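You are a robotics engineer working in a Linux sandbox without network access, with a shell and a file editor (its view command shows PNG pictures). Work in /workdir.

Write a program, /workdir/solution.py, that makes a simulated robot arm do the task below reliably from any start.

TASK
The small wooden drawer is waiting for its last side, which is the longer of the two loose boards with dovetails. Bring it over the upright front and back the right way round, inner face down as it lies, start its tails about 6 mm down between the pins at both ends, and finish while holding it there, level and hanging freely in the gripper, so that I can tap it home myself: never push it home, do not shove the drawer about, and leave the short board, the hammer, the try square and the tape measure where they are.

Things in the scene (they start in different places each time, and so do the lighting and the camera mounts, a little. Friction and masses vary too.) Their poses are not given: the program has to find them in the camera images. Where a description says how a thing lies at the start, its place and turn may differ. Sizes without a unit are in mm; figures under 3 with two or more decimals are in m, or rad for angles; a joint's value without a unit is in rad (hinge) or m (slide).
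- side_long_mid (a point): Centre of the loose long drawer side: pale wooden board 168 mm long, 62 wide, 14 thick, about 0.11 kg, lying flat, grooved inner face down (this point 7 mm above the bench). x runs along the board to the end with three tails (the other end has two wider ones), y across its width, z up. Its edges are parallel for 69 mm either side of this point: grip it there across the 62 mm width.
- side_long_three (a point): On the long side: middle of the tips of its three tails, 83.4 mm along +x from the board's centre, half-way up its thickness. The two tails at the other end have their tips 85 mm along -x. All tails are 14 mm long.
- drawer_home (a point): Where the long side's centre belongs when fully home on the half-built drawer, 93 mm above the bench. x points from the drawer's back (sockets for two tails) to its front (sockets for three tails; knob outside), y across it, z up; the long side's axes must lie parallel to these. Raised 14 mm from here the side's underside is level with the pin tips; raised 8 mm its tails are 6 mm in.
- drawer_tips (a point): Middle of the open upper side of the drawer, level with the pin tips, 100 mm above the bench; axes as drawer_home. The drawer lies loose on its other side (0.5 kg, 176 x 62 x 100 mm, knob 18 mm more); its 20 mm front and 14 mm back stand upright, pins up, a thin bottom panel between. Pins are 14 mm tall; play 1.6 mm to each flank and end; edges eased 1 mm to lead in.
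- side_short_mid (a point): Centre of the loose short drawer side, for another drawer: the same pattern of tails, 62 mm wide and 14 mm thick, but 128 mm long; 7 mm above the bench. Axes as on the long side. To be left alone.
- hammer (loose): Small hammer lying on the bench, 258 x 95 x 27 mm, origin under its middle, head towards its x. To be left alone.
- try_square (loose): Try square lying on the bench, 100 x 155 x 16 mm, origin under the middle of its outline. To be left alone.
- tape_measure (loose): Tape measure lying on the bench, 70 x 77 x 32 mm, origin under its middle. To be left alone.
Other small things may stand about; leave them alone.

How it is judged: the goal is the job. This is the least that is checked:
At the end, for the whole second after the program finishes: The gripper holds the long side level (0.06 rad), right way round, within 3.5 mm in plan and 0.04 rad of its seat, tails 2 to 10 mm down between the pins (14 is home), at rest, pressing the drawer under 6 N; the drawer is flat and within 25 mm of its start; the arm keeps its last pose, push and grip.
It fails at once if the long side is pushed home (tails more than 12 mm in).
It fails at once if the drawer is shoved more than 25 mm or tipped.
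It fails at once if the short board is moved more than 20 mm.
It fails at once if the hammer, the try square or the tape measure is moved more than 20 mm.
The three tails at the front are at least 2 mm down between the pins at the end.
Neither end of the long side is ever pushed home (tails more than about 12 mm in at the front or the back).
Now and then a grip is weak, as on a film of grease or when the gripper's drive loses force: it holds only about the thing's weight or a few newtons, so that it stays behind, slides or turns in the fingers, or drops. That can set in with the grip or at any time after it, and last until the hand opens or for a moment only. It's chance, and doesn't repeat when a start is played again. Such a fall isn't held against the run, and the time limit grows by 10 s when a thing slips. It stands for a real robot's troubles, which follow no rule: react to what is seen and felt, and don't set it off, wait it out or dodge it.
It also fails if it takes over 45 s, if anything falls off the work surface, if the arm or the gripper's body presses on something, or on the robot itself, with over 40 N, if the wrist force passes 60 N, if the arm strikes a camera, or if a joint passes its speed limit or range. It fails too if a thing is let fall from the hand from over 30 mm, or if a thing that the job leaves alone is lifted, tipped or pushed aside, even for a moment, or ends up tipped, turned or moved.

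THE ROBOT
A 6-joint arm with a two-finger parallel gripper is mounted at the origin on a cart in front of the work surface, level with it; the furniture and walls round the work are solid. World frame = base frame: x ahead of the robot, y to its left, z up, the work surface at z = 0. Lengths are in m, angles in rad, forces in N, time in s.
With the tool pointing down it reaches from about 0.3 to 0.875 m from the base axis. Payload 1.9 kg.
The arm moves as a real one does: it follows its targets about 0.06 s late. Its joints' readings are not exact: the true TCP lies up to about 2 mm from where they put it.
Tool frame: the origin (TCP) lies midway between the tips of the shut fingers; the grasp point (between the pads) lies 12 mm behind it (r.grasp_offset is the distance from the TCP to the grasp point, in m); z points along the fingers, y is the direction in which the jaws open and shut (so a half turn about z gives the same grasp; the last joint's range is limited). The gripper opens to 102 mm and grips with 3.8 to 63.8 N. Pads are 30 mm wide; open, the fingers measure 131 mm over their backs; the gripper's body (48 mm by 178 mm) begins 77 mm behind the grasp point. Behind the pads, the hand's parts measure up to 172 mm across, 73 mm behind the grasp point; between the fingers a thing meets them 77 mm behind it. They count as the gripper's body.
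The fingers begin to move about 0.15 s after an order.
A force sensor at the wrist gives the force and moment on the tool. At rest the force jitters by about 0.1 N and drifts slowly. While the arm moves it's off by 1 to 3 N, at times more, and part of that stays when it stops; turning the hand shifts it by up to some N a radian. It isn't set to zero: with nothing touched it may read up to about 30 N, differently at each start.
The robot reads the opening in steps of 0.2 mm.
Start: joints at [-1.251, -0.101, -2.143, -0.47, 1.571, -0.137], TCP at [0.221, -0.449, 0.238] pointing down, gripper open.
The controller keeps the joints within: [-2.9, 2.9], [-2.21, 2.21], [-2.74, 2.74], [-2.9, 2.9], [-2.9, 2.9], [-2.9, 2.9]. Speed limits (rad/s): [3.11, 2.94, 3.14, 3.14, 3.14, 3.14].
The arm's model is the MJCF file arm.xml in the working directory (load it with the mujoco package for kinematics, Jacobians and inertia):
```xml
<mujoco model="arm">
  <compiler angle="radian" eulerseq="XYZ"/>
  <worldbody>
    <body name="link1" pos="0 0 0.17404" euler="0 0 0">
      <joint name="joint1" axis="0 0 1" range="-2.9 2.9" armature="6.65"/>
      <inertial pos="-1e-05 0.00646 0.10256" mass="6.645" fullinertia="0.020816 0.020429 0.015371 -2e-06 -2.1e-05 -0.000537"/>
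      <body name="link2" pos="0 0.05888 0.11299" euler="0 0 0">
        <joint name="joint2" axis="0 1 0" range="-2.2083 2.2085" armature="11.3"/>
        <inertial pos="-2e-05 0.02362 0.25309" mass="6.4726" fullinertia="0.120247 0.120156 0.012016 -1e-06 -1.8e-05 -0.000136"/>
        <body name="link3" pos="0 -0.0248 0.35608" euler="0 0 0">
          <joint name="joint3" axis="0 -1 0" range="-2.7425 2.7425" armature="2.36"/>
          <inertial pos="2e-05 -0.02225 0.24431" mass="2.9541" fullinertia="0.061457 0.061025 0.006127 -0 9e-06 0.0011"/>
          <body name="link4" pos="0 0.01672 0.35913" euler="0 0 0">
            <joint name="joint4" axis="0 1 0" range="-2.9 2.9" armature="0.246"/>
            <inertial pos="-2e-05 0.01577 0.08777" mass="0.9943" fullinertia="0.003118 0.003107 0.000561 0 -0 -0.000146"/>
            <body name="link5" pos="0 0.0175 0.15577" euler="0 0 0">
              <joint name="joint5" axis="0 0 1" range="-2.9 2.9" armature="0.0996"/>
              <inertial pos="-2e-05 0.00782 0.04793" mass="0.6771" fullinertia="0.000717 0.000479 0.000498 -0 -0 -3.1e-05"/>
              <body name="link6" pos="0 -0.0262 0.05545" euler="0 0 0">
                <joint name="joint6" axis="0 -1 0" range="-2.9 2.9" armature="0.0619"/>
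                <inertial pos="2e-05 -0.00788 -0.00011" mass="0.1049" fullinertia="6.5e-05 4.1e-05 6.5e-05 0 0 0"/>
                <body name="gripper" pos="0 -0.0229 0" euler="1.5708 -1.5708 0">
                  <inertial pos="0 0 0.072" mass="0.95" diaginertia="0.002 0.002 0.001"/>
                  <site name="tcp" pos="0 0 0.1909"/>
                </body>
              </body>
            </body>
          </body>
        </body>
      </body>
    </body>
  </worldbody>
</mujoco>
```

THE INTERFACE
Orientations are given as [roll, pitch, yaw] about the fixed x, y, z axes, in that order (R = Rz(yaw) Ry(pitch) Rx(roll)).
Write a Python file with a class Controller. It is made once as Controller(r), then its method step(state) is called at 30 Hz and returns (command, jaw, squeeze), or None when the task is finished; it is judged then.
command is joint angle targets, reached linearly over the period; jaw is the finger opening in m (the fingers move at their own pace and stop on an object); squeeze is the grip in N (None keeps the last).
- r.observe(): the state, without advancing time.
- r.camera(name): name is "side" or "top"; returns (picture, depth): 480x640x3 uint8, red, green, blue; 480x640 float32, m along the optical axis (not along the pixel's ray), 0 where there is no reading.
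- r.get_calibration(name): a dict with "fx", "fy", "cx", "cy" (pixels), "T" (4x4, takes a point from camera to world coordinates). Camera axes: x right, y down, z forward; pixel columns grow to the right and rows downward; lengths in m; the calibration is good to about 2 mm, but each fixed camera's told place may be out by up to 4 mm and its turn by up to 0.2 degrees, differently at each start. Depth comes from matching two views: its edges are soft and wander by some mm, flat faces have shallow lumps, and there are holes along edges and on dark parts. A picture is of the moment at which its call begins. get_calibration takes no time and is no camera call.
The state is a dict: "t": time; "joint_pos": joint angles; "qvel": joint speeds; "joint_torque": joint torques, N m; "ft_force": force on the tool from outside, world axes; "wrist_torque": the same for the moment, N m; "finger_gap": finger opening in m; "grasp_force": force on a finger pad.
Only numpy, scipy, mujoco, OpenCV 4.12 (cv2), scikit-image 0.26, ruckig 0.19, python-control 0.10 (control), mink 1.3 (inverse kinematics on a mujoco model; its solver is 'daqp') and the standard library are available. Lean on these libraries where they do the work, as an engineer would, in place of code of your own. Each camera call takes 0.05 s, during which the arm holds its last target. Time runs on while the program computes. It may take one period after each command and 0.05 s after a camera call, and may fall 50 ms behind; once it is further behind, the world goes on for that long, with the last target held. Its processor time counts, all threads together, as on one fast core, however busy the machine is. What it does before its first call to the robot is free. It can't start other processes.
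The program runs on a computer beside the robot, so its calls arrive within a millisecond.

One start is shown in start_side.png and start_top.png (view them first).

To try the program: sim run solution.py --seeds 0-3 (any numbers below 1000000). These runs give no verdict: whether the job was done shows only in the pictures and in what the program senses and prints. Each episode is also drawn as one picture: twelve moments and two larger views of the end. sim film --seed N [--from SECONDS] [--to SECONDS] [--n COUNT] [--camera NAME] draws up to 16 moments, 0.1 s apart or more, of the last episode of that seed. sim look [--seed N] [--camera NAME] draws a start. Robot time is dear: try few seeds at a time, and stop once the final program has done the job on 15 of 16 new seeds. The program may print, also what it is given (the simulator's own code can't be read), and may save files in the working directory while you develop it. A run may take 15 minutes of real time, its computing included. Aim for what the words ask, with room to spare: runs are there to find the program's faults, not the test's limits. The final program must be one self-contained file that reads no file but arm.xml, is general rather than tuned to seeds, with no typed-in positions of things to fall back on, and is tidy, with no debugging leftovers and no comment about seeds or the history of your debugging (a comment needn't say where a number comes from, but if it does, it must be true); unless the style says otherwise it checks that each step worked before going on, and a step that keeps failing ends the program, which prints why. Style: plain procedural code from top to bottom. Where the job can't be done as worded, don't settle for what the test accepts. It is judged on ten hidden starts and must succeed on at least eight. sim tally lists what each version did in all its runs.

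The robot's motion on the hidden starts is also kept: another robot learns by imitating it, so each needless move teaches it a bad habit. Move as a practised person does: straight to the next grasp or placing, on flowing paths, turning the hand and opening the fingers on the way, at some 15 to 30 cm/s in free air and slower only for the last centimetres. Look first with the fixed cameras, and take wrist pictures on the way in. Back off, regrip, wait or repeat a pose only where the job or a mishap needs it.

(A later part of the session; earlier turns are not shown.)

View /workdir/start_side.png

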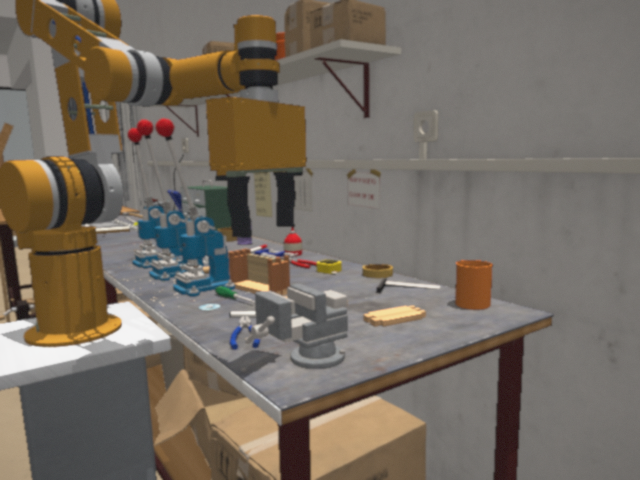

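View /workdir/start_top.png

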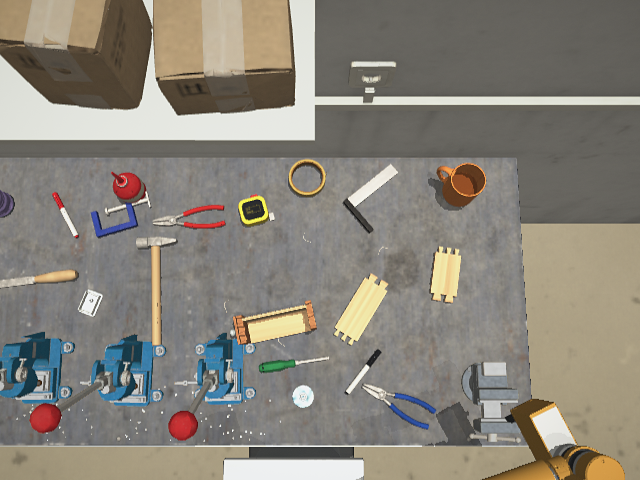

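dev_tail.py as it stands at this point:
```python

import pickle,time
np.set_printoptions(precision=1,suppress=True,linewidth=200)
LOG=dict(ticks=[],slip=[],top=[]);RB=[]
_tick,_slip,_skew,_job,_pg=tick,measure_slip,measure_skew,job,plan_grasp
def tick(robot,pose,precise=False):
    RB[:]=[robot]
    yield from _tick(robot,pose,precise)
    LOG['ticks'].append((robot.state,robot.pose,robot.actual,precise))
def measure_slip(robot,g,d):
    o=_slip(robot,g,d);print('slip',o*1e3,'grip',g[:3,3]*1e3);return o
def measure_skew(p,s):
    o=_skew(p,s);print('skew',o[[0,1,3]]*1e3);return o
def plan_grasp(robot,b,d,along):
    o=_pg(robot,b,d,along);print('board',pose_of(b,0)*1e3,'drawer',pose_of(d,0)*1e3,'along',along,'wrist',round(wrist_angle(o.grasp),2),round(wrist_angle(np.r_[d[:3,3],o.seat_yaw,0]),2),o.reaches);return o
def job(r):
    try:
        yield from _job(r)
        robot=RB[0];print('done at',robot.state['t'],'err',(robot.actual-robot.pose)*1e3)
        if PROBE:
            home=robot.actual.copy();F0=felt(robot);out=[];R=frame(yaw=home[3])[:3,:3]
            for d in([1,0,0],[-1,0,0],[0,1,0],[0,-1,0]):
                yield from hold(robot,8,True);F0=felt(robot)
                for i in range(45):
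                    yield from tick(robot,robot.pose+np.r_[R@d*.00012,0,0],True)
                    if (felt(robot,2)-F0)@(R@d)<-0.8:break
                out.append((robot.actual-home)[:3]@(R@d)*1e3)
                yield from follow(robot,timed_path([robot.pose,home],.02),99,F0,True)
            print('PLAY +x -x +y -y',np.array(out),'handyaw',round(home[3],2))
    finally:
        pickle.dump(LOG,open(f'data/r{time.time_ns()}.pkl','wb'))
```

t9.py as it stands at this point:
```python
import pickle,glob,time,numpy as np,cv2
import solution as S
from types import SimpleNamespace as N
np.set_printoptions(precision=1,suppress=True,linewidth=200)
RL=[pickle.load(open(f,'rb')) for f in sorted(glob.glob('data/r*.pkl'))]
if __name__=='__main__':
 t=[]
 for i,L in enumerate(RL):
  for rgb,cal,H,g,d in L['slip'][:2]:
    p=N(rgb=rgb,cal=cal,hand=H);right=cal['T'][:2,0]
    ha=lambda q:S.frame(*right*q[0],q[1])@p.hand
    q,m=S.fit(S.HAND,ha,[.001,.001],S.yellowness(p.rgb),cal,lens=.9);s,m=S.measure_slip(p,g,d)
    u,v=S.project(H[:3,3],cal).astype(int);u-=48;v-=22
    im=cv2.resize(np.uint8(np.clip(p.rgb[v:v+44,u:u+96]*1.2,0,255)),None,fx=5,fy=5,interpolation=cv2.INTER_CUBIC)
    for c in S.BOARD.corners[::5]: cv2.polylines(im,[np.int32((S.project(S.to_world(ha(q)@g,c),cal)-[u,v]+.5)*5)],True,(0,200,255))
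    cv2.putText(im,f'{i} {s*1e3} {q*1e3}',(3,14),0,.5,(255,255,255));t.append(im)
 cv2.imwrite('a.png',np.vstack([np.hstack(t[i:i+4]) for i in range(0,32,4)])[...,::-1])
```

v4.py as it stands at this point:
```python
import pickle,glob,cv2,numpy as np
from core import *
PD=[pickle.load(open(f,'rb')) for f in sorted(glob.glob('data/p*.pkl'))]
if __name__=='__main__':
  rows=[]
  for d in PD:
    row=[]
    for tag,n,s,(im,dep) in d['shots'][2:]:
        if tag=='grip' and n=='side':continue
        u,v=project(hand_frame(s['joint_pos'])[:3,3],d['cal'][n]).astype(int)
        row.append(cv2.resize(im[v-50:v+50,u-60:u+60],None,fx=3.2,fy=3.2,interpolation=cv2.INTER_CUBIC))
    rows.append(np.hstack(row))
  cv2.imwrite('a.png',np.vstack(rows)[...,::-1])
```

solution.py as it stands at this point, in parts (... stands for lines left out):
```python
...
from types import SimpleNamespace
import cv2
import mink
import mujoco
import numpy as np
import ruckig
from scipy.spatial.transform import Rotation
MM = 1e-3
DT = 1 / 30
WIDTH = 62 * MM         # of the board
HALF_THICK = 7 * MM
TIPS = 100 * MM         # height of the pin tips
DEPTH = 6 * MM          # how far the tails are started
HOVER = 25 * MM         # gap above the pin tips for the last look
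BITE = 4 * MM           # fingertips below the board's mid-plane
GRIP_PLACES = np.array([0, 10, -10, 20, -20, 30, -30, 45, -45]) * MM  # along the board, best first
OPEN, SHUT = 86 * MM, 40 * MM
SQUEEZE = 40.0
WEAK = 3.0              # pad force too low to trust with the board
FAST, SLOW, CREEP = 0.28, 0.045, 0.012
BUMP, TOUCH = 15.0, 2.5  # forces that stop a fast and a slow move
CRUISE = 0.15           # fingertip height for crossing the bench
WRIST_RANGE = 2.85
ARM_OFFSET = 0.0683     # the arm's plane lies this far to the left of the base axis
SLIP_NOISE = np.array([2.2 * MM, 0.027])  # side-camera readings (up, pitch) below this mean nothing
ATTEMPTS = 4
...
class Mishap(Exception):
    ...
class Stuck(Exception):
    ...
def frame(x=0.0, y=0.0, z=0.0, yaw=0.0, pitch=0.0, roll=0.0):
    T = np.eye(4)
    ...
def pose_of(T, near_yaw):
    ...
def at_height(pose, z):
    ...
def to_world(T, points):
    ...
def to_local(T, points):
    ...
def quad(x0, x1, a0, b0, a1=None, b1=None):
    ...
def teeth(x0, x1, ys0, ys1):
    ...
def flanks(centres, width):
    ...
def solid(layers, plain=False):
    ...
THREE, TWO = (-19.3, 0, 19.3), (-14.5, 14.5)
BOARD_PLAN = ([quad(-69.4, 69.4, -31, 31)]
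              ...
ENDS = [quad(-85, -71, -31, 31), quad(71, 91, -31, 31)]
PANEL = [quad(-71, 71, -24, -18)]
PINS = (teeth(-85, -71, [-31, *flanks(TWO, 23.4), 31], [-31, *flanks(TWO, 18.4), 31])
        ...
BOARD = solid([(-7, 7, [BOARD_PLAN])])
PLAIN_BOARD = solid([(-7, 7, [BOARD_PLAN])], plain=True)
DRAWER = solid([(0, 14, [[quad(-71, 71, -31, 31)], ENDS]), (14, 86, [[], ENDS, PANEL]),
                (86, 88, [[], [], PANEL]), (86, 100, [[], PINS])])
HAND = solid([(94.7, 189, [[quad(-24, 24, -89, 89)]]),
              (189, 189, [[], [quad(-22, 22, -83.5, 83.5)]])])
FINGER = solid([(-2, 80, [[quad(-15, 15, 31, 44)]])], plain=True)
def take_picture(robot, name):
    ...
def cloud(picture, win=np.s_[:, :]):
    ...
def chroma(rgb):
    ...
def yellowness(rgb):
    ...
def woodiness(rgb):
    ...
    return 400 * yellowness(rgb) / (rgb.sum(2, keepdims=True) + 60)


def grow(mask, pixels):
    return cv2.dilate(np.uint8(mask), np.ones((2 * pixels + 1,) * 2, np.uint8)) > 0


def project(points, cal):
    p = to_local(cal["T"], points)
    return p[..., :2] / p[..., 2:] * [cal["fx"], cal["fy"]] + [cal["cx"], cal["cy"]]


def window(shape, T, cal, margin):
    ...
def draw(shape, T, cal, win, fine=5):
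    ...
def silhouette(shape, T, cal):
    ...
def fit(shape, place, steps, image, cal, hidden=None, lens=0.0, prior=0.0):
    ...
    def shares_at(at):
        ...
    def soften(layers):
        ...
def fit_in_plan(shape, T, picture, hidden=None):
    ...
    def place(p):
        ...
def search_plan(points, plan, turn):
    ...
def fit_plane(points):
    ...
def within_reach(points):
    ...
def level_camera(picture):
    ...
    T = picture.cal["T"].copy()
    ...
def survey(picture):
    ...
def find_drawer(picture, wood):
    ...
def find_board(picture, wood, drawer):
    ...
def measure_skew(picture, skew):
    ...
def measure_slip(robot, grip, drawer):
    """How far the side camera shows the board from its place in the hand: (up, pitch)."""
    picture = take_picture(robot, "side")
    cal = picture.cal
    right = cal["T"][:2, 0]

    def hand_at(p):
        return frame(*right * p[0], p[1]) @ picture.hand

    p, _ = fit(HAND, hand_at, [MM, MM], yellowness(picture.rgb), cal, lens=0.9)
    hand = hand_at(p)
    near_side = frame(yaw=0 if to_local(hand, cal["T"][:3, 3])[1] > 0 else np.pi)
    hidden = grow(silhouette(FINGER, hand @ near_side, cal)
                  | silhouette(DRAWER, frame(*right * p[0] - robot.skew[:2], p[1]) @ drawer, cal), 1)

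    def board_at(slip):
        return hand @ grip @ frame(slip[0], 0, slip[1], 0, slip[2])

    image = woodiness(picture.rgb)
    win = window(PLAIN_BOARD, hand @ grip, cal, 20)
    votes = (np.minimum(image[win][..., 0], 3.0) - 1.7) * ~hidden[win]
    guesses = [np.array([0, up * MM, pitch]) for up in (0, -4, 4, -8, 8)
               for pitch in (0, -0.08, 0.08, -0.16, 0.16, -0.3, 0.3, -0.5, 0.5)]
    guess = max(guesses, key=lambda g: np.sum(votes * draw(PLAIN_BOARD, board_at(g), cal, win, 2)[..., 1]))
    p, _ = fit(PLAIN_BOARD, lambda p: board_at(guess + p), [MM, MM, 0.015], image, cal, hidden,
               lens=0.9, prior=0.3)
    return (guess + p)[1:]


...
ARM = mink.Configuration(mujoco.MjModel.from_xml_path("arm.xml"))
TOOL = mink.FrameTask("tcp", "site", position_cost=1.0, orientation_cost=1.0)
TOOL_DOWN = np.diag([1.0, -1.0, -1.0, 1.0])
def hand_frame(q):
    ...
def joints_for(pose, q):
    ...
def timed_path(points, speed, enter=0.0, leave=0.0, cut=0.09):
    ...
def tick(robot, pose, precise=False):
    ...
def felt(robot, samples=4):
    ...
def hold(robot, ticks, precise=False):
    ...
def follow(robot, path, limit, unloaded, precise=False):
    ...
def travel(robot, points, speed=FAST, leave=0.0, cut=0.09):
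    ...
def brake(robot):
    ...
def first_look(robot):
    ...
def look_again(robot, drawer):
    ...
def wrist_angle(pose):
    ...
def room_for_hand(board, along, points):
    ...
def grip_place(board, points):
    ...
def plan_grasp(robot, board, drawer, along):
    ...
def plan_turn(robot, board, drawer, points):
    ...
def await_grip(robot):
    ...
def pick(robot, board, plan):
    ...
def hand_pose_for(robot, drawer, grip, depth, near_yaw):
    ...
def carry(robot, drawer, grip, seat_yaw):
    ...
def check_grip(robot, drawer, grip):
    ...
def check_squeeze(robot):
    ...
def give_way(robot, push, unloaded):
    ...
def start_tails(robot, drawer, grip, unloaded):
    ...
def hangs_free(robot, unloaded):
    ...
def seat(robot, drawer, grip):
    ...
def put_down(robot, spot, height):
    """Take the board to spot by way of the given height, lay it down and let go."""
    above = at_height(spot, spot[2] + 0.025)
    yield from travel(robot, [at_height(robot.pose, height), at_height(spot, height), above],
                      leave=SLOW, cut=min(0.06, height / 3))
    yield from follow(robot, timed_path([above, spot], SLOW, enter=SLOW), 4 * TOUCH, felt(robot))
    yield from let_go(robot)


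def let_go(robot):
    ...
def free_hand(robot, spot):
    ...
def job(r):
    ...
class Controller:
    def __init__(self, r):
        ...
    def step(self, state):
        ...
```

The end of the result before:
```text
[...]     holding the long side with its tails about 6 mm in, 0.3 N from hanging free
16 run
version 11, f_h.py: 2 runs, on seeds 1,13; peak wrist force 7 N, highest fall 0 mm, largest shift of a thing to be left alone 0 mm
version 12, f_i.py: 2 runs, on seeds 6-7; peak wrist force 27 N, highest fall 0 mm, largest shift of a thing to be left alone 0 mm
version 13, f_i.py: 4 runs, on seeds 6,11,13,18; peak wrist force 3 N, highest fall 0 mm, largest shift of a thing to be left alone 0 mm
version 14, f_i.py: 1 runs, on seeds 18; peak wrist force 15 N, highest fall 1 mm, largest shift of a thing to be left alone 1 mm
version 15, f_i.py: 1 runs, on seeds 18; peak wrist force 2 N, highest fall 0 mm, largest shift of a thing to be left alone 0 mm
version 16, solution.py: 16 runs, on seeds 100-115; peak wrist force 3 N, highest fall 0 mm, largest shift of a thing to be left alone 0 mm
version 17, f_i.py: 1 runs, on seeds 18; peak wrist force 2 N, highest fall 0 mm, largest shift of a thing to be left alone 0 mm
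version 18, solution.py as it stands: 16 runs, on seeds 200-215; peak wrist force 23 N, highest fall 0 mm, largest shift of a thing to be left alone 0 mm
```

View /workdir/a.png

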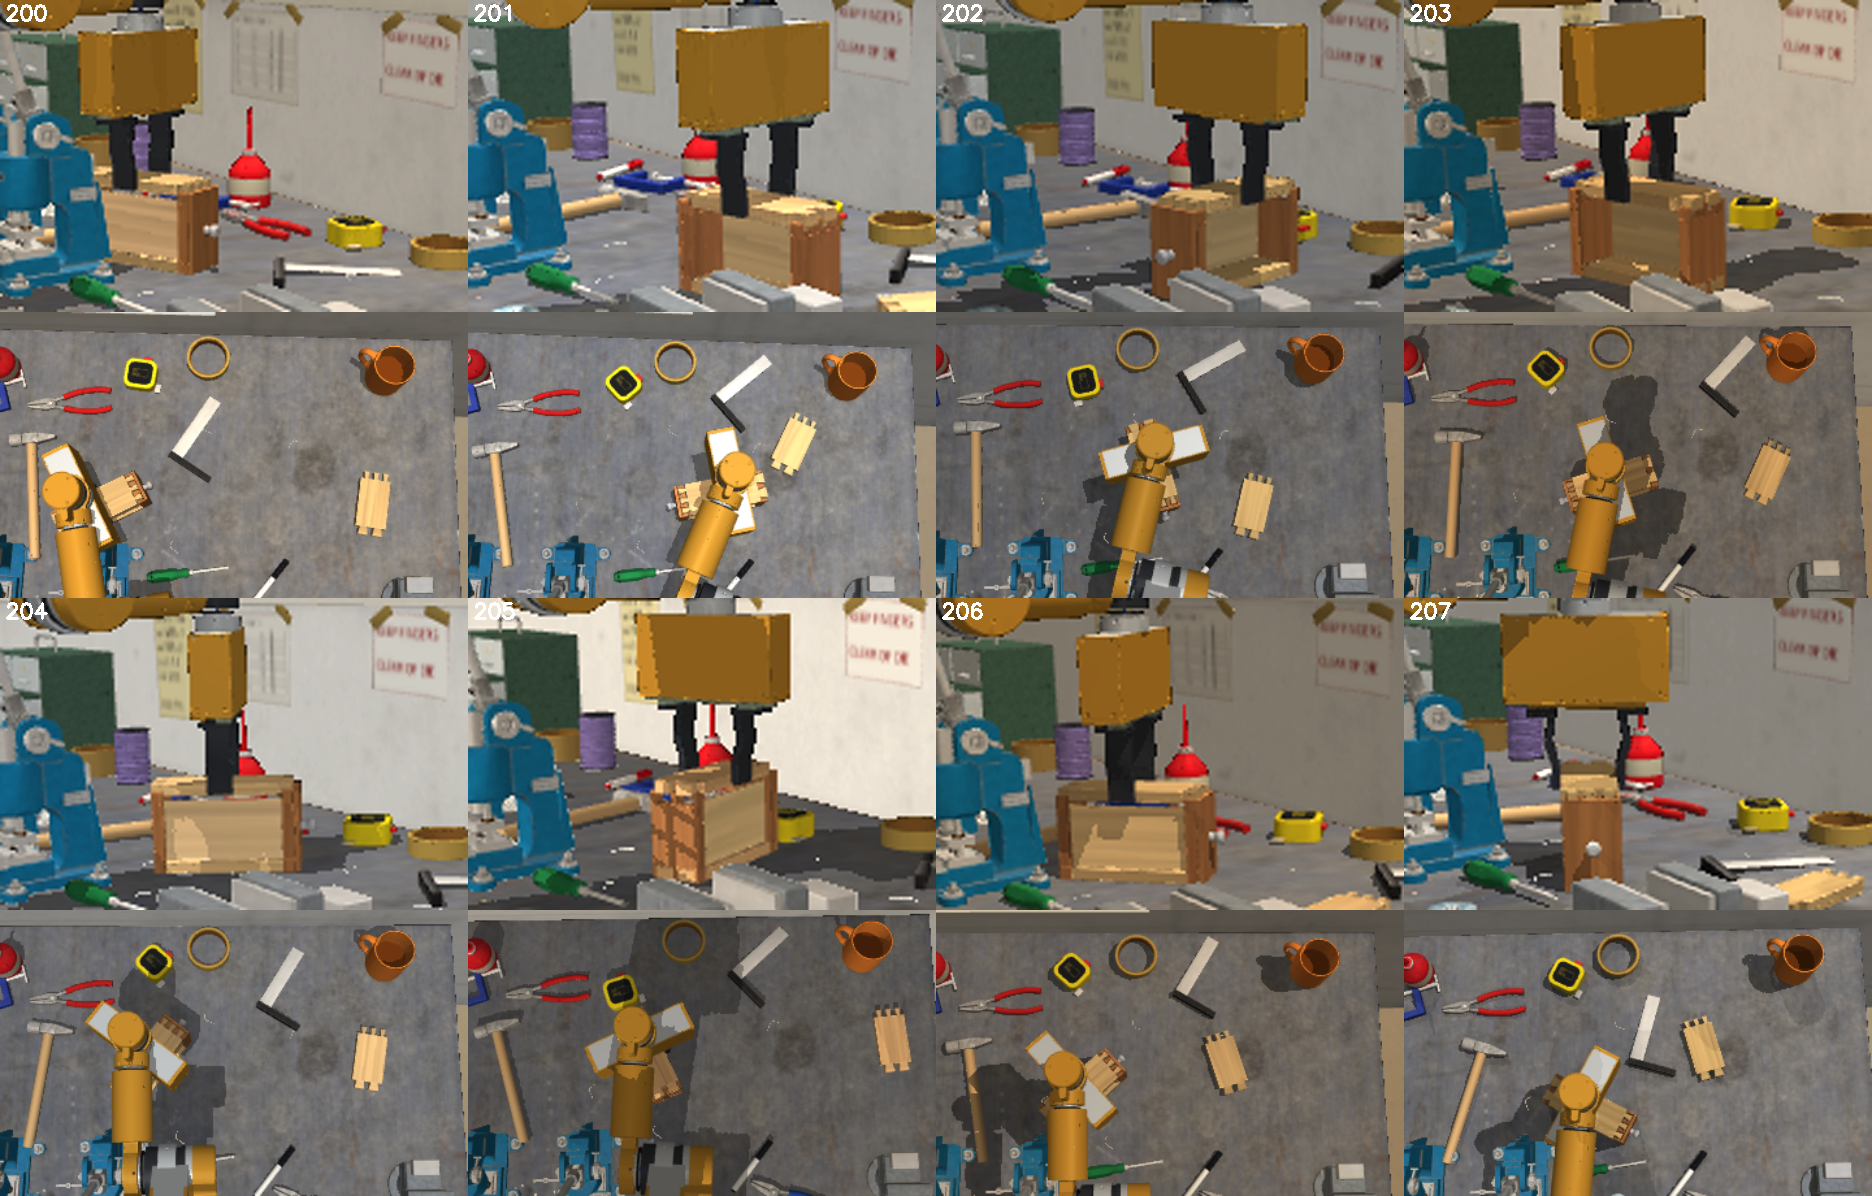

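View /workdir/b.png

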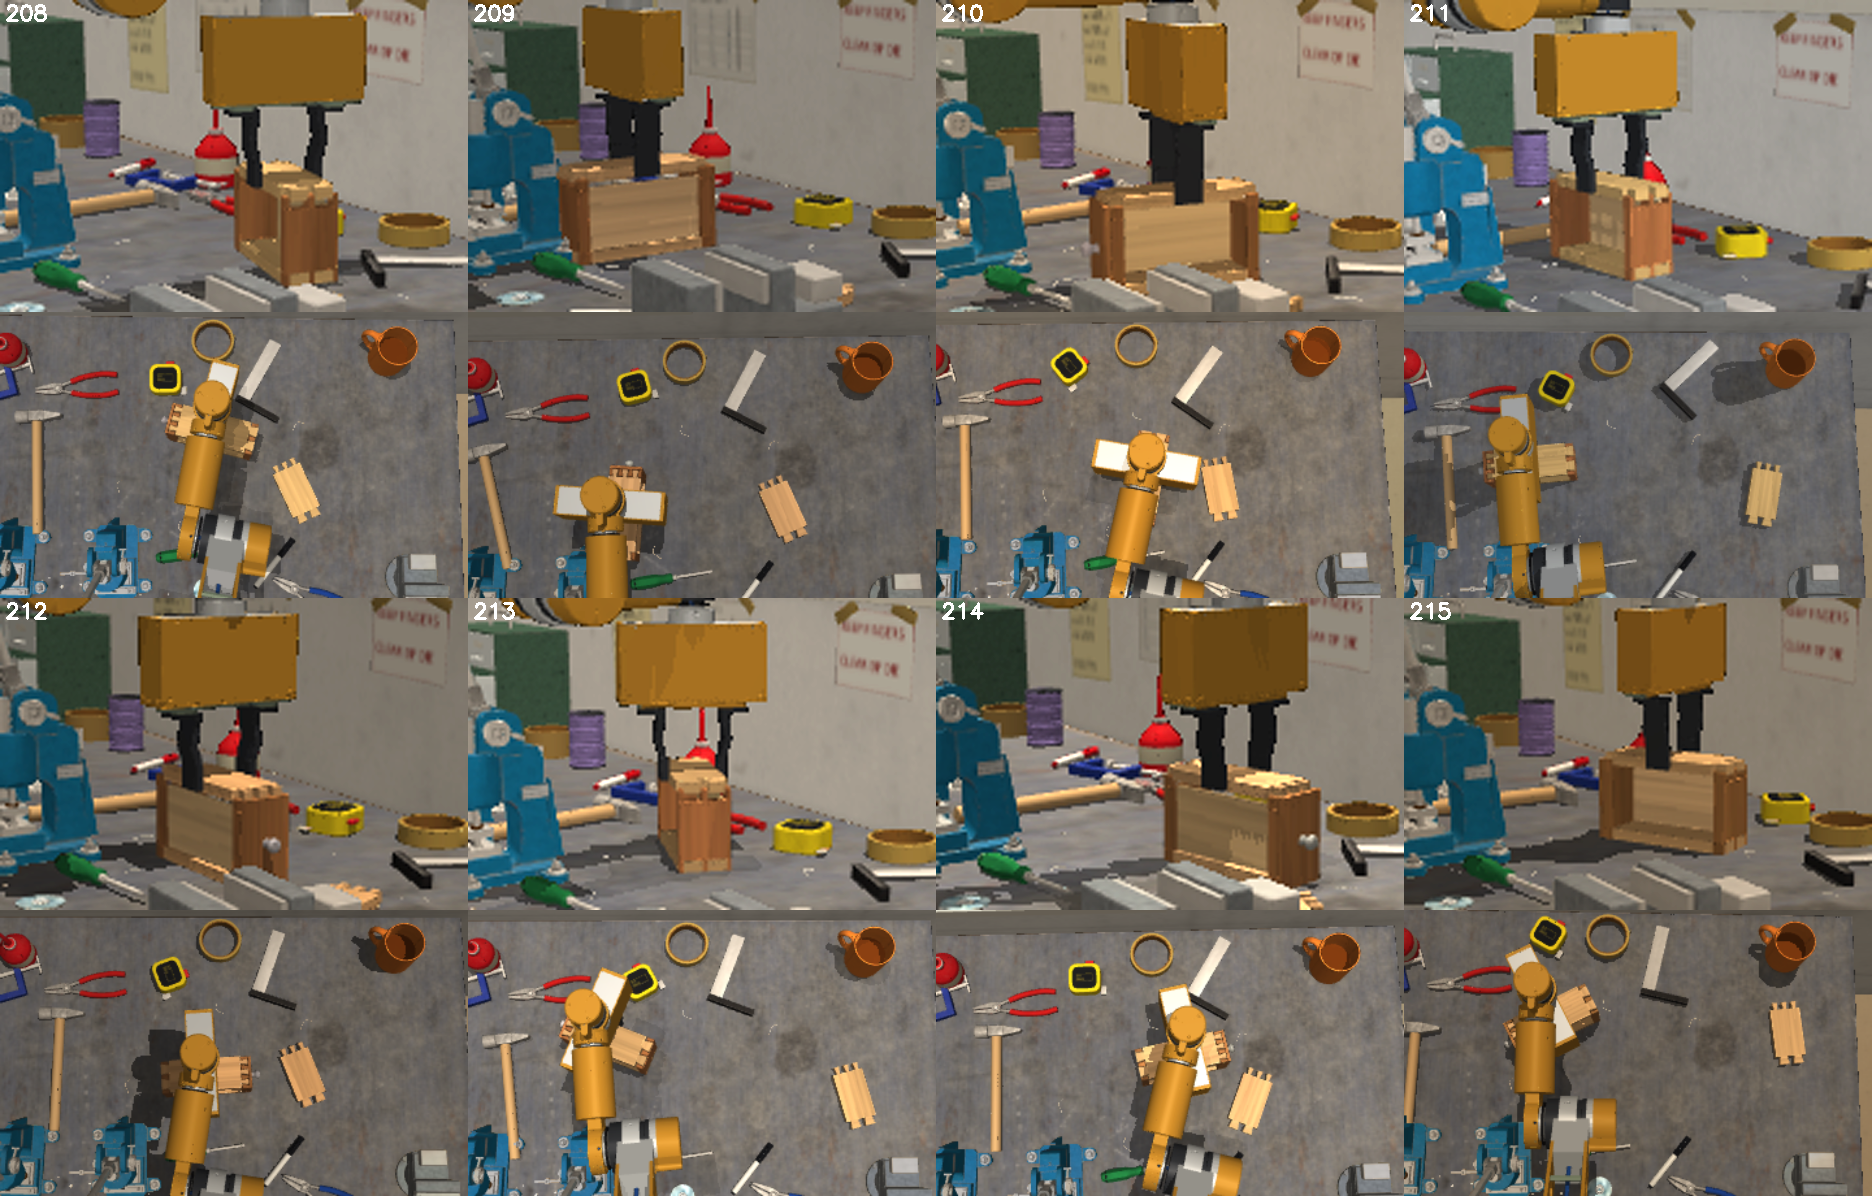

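```bash
cd /workdir; rm -f data/r*; python - <<'E'
s=open('dev_tail.py').read()
s=s.replace("    o=_slip(robot,g,d);","    o=_slip(robot,g,d);LOG['slip'].append((vars(PIC[0]),g,d,robot.skew));")
s+='''
PIC=[0];_tp=take_picture
def take_picture(robot,n):
    PIC[0]=_tp(robot,n);return PIC[0]
_cg=check_grip
def check_grip(robot,d,g):
    measure_slip(robot,g,d);return g
'''
open('dev2_tail.py','w').write(s)
E
(cat solution.py; echo PROBE=0; cat dev2_tail.py) > dev.py; sim run dev.py --seeds 7,100,200,204,209,215 | grep -e seed -e slip
cat > t13.py <<'E'
import pickle,glob,numpy as np,cv2
import solution as S
from types import SimpleNamespace as N
np.set_printoptions(precision=1,suppress=True,linewidth=200)
t=[]
for f in sorted(glob.glob('data/r*.pkl')):
  for p,g,d,sk in pickle.load(open(f,'rb'))['slip'][:2]:
    p=N(**p);S.take_picture=lambda r,n:p
    s=S.measure_slip(N(skew=sk),g,d);print(d[:2,3]*1e3,s*1e3)
    u,v=S.project(p.hand[:3,3],p.cal).astype(int);w=np.s_[v-22:v+22,u-48:u+48]
    z=S.to_local(p.cal['T'],p.hand[:3,3])[2]
    dp=cv2.applyColorMap(np.uint8(np.clip((p.depth[w]-z)/.6+.5,0,1)*255),cv2.COLORMAP_TURBO)[...,::-1]
    t.append(cv2.resize(np.vstack([np.uint8(p.rgb[w]),dp]),None,fx=5,fy=5,interpolation=cv2.INTER_NEAREST))
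cv2.imwrite('a.png',np.vstack([np.hstack(t[i:i+4]) for i in range(0,12,4)])[...,::-1])
E
python t13.py
```

View /workdir/a.png

```text
seed 7: ran (10.46 s, 0.38 s of it while the program computed)
    slip [ 2.2 -8.6] grip [-0.8  0.   3.8]
    slip [-0.9 31.5] grip [-0.8  0.   3.8]
seed 100: ran (10.38 s, 0.57 s of it while the program computed)
    slip [-0.1  8.5] grip [1.1 0.  3.9]
    slip [-0.3 12.2] grip [1.1 0.  3.9]
seed 200: ran (14.65 s, 0.4 s of it while the program computed)
    slip [ 6.4 81.3] grip [0.9 0.  4. ]
    slip [ 10. 474.] grip [0.9 0.  4. ]
    slip [ 7.1 86. ] grip [0.9 0.  4. ]
    slip [ 10.1 473.4] grip [0.9 0.  4. ]
seed 204: ran (10.07 s, 0.29 s of it while the program computed)
    slip [-1.6  7.6] grip [-0.5  0.   3.7]
    slip [-2.3 18. ] grip [-0.5  0.   3.7]
seed 209: ran (10.66 s, 0.41 s of it while the program computed)
    slip [ 1.4 13. ] grip [0.4 0.  4.1]
    slip [ -0.1 -23.7] grip [0.4 0.  4.1]
seed 215: ran (10.12 s, 0.33 s of it while the program computed)
    slip [ 2.  11.5] grip [-0.8  0.   3.8]
    slip [1.1 4.8] grip [-0.8  0.   3.8]
seed 7 drawn, picture: /workdir/pics/film_101_7.png
seed 100 drawn, picture: /workdir/pics/film_101_100.png
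seed 200 drawn, picture: /workdir/pics/film_101_200.png
seed 204 drawn, picture: /workdir/pics/film_101_204.png
seed 209 drawn, picture: /workdir/pics/film_101_209.png
seed 215 drawn, picture: /workdir/pics/film_101_215.png
[561.3  83.6] [-1.6  7.6]
[561.3  83.6] [-2.3 18. ]
[514.9 144. ] [-0.1  8.5]
[514.9 144. ] [-0.3 12.2]
[502.2 163.1] [ 2.2 -8.6]
[502.2 163.1] [-0.9 31.5]
[484.6 171.8] [ 6.4 81.3]
[484.6 171.8] [ 10. 474.]
[484.2  87.9] [ 1.4 13. ]
[484.2  87.9] [ -0.1 -23.7]
[620.8  76.4] [ 2.  11.5]
[620.8  76.4] [1.1 4.8]
```

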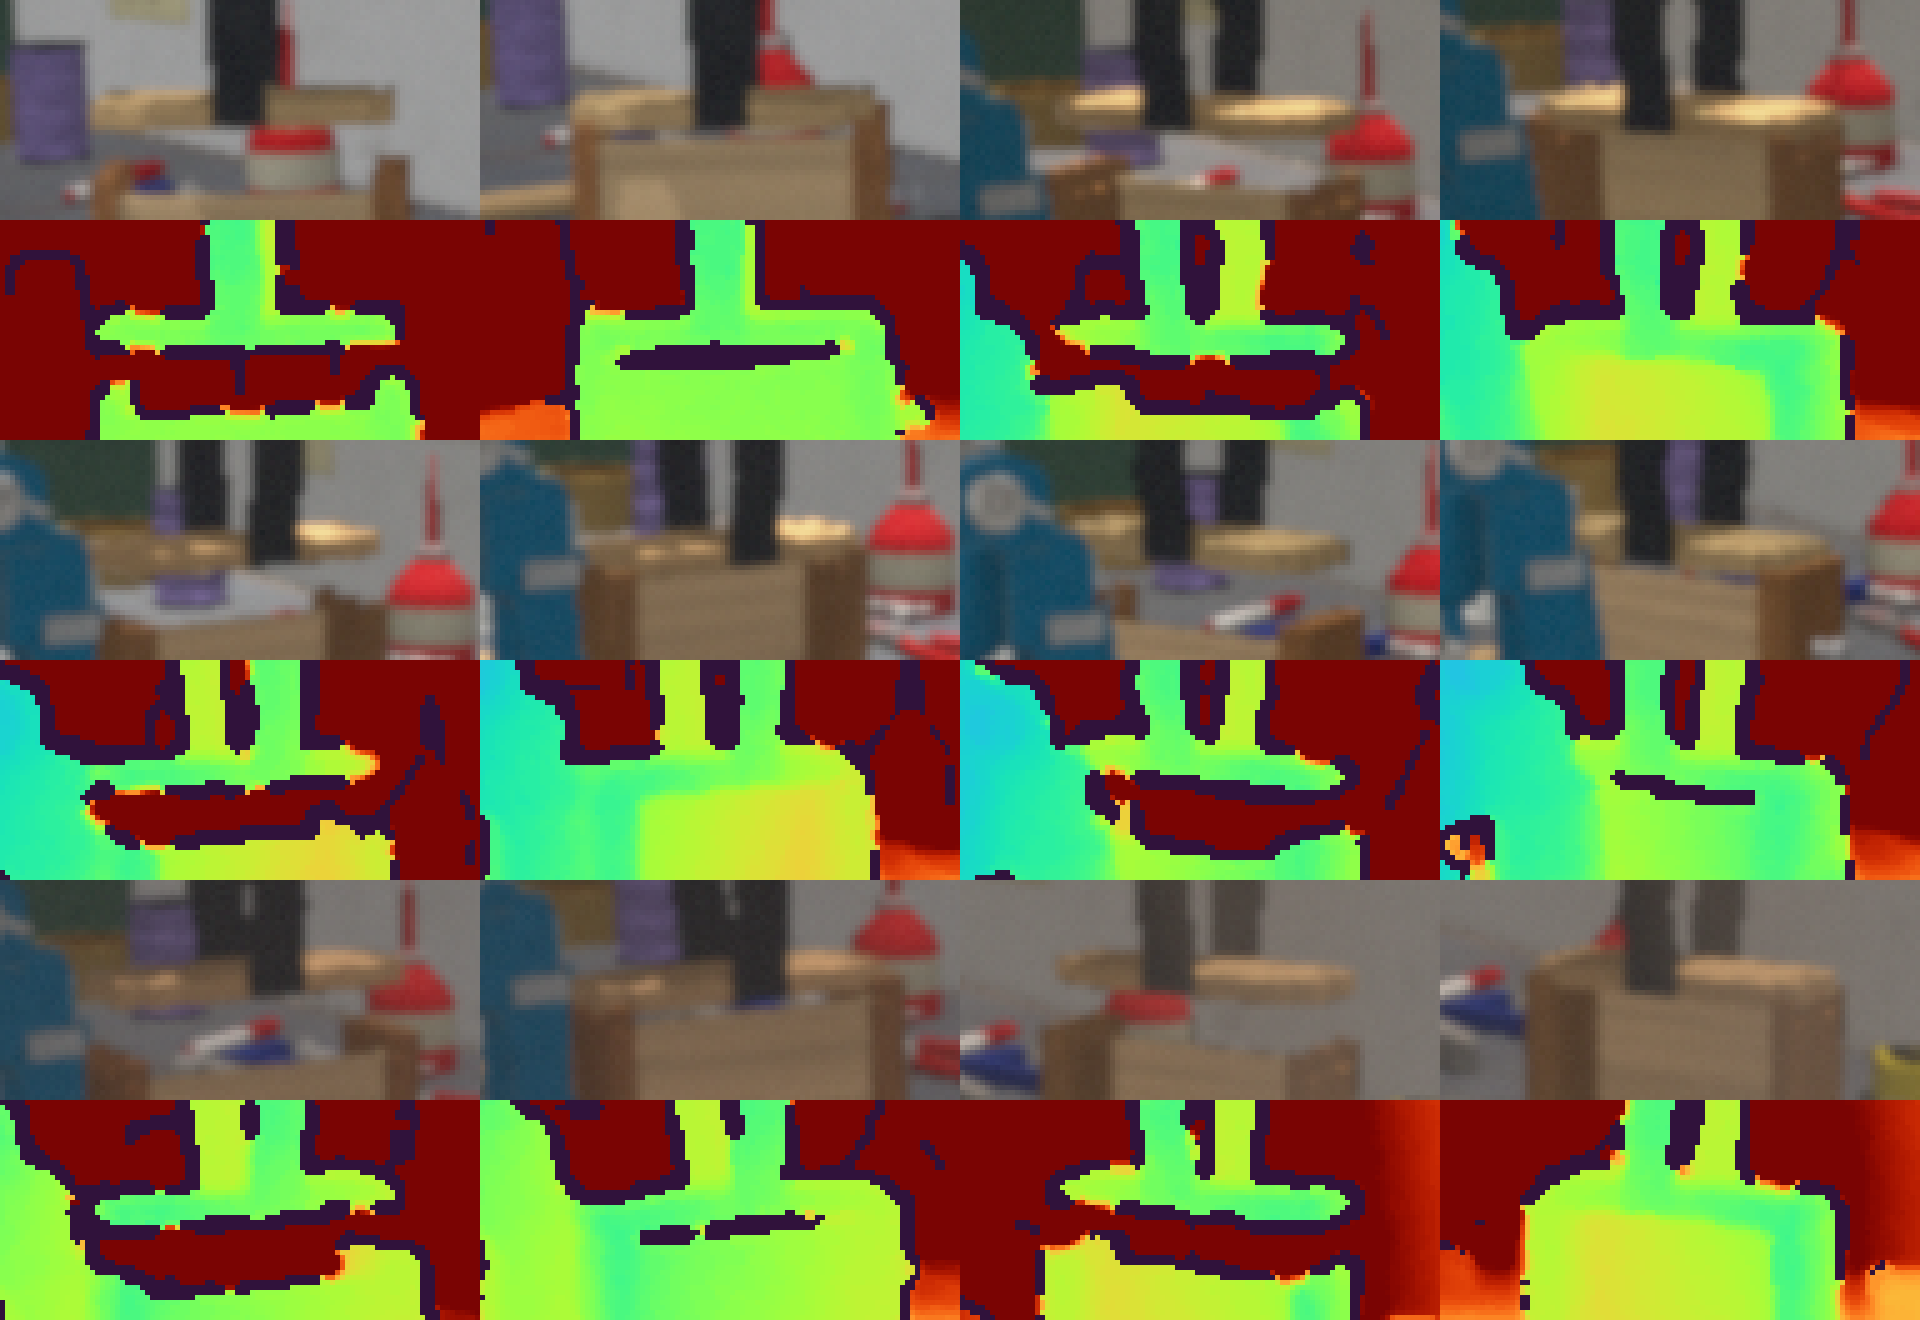

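```bash
cd /workdir; cp solution.py old.py; python - <<'E'
s=open('solution.py').read()
def rep(a,b):
    global s
    assert s.count(a)==1,a
    s=s.replace(a,b)
rep('''    image = woodiness(picture.rgb)
''','''    image = woodiness(picture.rgb)
    beyond = picture.depth > to_local(cal["T"], hand[:3, 3])[2] + 0.2
    lookalike = beyond & (image[..., 0] > 1.7)
    in_front = (picture.depth > 0) & ~beyond & (image[..., 0] < 0.7)
    hidden |= grow(~grow(~lookalike, 1), 4) | grow(~grow(~in_front, 2), 4)
''')
rep('''    yield from follow(robot, timed_path([above, spot], SLOW, enter=SLOW), 4 * TOUCH, felt(robot))
''','''    near = at_height(spot, spot[2] + 0.012)
    landing = np.vstack([timed_path([above, near], SLOW, enter=SLOW, leave=CREEP),
                         timed_path([near, spot], CREEP, enter=CREEP)])
    yield from follow(robot, landing, 3 * TOUCH, felt(robot))
''')
open('solution.py','w').write(s)
E
cat > t14.py <<'E'
import pickle,glob,numpy as np,cv2
import solution as S, old as O
from types import SimpleNamespace as N
np.set_printoptions(precision=0,suppress=True,linewidth=200)
C=[]
for f in sorted(glob.glob('data/r*.pkl')):
  for k,(p,g,d,sk) in enumerate(pickle.load(open(f,'rb'))['slip'][:2]):C.append((['hover','final'][k],N(**p),g,d,sk))
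for f in sorted(glob.glob('data/p*.pkl')):
    d=pickle.load(open(f,'rb'))
    for t,n,s,(im,dep) in d['shots']:
        if n=='side' and t=='near':
            H=S.hand_frame(s['joint_pos']);dr=d['dr'];half=np.pi*(H[:2,0]@[np.cos(dr[2]),np.sin(dr[2])]<0)
            C.append((t,N(rgb=np.float32(im),depth=cv2.medianBlur(dep,3),cal=d['cal'][n],hand=H),S.frame(-.002,0,.0013,half),S.frame(dr[0],dr[1],0,dr[2]),np.zeros(5)))
for t,p,g,d,sk in C:
    S.take_picture=O.take_picture=lambda r,n:p
    print(t,d[:2,3]*1e3,'old',O.measure_slip(N(skew=sk),g,d)*1e3,'new',*[(S.measure_slip(N(skew=sk),g@S.frame(0,0,dz,0,pt),d)+[dz,pt])*1e3 for dz,pt in((0,0),(.005,0),(0,.1),(0,-.2))])
E
OMP_NUM_THREADS=1 python t14.py
```

```text
hover [561.  84.] old [-2.  8.] new [-2.  8.] [-2.  8.] [-1.  8.] [-2.  5.]
final [561.  84.] old [-2. 18.] new [-2. 19.] [-2. 19.] [-2. 21.] [-3. 16.]
hover [515. 144.] old [-0.  8.] new [ 0. 10.] [0. 9.] [ 0. 11.] [-0.  8.]
final [515. 144.] old [-0. 12.] new [-0. 19.] [-0. 19.] [-0. 21.] [-2. 57.]
hover [502. 163.] old [ 2. -9.] new [  3. -11.] [  3. -10.] [  3. -16.] [  2. -14.]
final [502. 163.] old [-1. 32.] new [-1. 36.] [-0. 33.] [-1. 40.] [ 3. -7.]
hover [485. 172.] old [ 6. 81.] new [ 7. 81.] [ 7. 80.] [ 7. 81.] [ 8. 81.]
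final [485. 172.] old [ 10. 474.] new [ 1. -6.] [ 1. -2.] [2. 6.] [  1. -26.]
hover [484.  88.] old [ 1. 13.] new [1. 8.] [1. 8.] [1. 9.] [ 2. 13.]
final [484.  88.] old [ -0. -24.] new [ -0. -23.] [ -0. -24.] [ -0. -29.] [ -0. -25.]
hover [621.  76.] old [ 2. 11.] new [ 2. 11.] [ 2. 11.] [ 2. 13.] [2. 9.]
final [621.  76.] old [1. 5.] new [1. 5.] [1. 4.] [1. 7.] [ 1. -1.]
near [564.  -4.] old [ 1. -3.] new [ 1. -3.] [ 1. -3.] [ 1. -2.] [ 1. -4.]
near [554.  50.] old [0. 6.] new [1. 6.] [1. 6.] [1. 7.] [ 0. 12.]
near [558.  30.] old [ -1. -17.] new [ -1. -17.] [ -1. -17.] [ -2. -17.] [  1. -18.]
near [572. -33.] old [ 0. -9.] new [ 0. -9.] [ 0. -9.] [ 0. -8.] [  1. -10.]
near [635.  11.] old [ 3. 25.] new [ 3. 25.] [ 3. 24.] [ 3. 26.] [ 3. 22.]
near [535. 140.] old [0. 1.] new [0. 1.] [0. 1.] [0. 2.] [ 0. -1.]
```

```bash
cd /workdir; cat > t15.py <<'E'
exec(open('t14.py').read().split('for t,p,g,d,sk in C')[0])
rows=[]
for i in(6,4,2):
    t,p,g,d,sk=C[i];S.take_picture=lambda r,n:p
    F=S.fit;cap=[]
    def f2(*a,**k):
        o=F(*a,**k);cap.append((a,o));return o
    S.fit=f2;s=S.measure_slip(N(skew=sk),g,d);S.fit=F;a,o=cap[1];print(cap[0][1],s*1e3)
    u,v=S.project(p.hand[:3,3],p.cal).astype(int);u-=40;v-=18;w=np.s_[v:v+36,u:u+80]
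    im=np.uint8(np.clip(p.rgb[w]*1.6,0,255));wd=np.uint8(np.clip(a[3][w]*60,0,255)).repeat(3,2);wd[a[5][w],2]=150;wd[p.depth[w]==0,0]//=2
    row=[cv2.resize(x,None,fx=11,fy=11,interpolation=cv2.INTER_NEAREST) for x in(im,wd)]
    for x in row:
      for T,col in((cap[0][0][1](cap[0][1][0])@g,(0,255,0)),(a[1](o[0]),(255,0,0))):
        for c in S.BOARD.corners[::5]: cv2.polylines(x,[np.int32((S.project(S.to_world(T,c),p.cal)-[u,v]+.5)*11)],True,col)
    rows.append(np.hstack(row))
cv2.imwrite('a.png',np.vstack(rows)[...,::-1])
E
python t15.py
```

View /workdir/a.png

```text
(array([0., 0.]), np.float64(0.07815365469537656)) [ 7. 81.]
(array([-0., -0.]), np.float64(0.09884414080151505)) [  3. -11.]
(array([ 0., -0.]), np.float64(0.06378508976896854)) [ 0. 10.]
```

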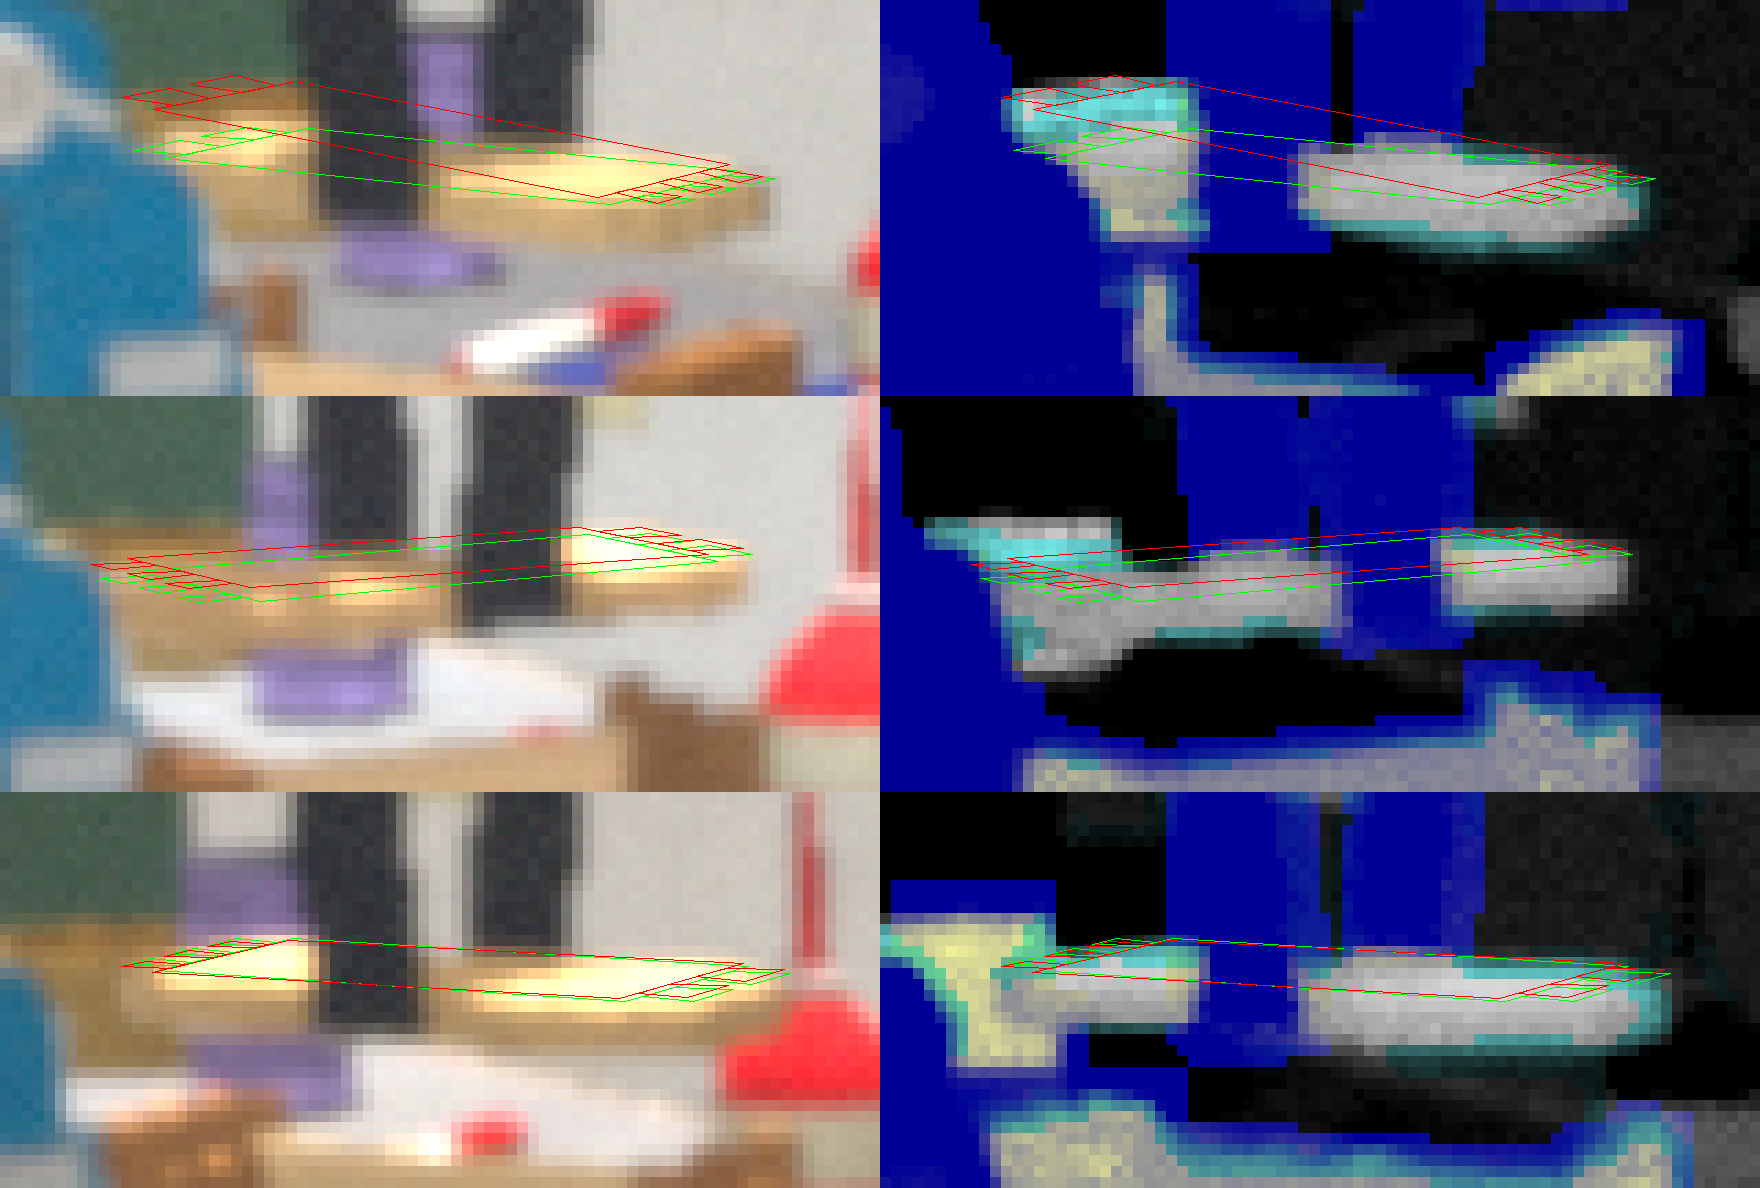

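```bash
cd /workdir; python - <<'E'
s=open('solution.py').read()
i=s.index('    beyond = picture.depth');j=s.index('    win = window(PLAIN_BOARD')
s=s[:i]+'''    nearby = (picture.depth > 0) & (picture.depth < to_local(cal["T"], hand[:3, 3])[2] + 0.2)
    wood_behind = shrink(~nearby & (image[..., 0] > 1.7), 1)
    things_in_front = shrink(nearby & (image[..., 0] < 0.7), 2)
    hidden |= grow(wood_behind | things_in_front, 4)
'''+s[j:]
s=s.replace('''def project(''','''def shrink(mask, pixels):
    return ~grow(~mask, pixels)


def project(''')
open('solution.py','w').write(s)
E
OMP_NUM_THREADS=1 python t14.py
```

```text
hover [561.  84.] old [-2.  8.] new [-2.  8.] [-2.  8.] [-1.  8.] [-2.  5.]
final [561.  84.] old [-2. 18.] new [-2. 19.] [-2. 19.] [-2. 21.] [-3. 16.]
hover [515. 144.] old [-0.  8.] new [0. 8.] [0. 7.] [0. 9.] [-0.  5.]
final [515. 144.] old [-0. 12.] new [-1. 20.] [-0. 17.] [-1. 26.] [-3. 63.]
hover [502. 163.] old [ 2. -9.] new [ 2. -7.] [ 2. -6.] [  3. -11.] [ 2. -9.]
final [502. 163.] old [-1. 32.] new [-1. 36.] [-0. 32.] [-1. 41.] [ 2. -6.]
hover [485. 172.] old [ 6. 81.] new [  1. -28.] [ 2. -1.] [  1. -22.] [  2. -14.]
final [485. 172.] old [ 10. 474.] new [ 1. -6.] [ 1. -2.] [2. 6.] [  1. -26.]
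hover [484.  88.] old [ 1. 13.] new [1. 9.] [1. 9.] [ 1. 10.] [ 2. 14.]
final [484.  88.] old [ -0. -24.] new [ -0. -23.] [ -0. -24.] [ -0. -29.] [ -0. -25.]
hover [621.  76.] old [ 2. 11.] new [ 2. 11.] [ 2. 11.] [ 2. 13.] [2. 9.]
final [621.  76.] old [1. 5.] new [1. 5.] [1. 4.] [1. 7.] [ 1. -1.]
near [564.  -4.] old [ 1. -3.] new [ 1. -3.] [ 1. -3.] [ 1. -2.] [ 1. -4.]
near [554.  50.] old [0. 6.] new [1. 7.] [1. 7.] [1. 8.] [-0. 13.]
near [558.  30.] old [ -1. -17.] new [ -1. -17.] [ -1. -17.] [ -2. -17.] [  1. -18.]
near [572. -33.] old [ 0. -9.] new [ 0. -9.] [ 0. -9.] [ 0. -8.] [  1. -10.]
near [635.  11.] old [ 3. 25.] new [ 3. 25.] [ 3. 24.] [ 3. 26.] [ 3. 22.]
near [535. 140.] old [0. 1.] new [0. 1.] [0. 1.] [0. 2.] [ 0. -1.]
```

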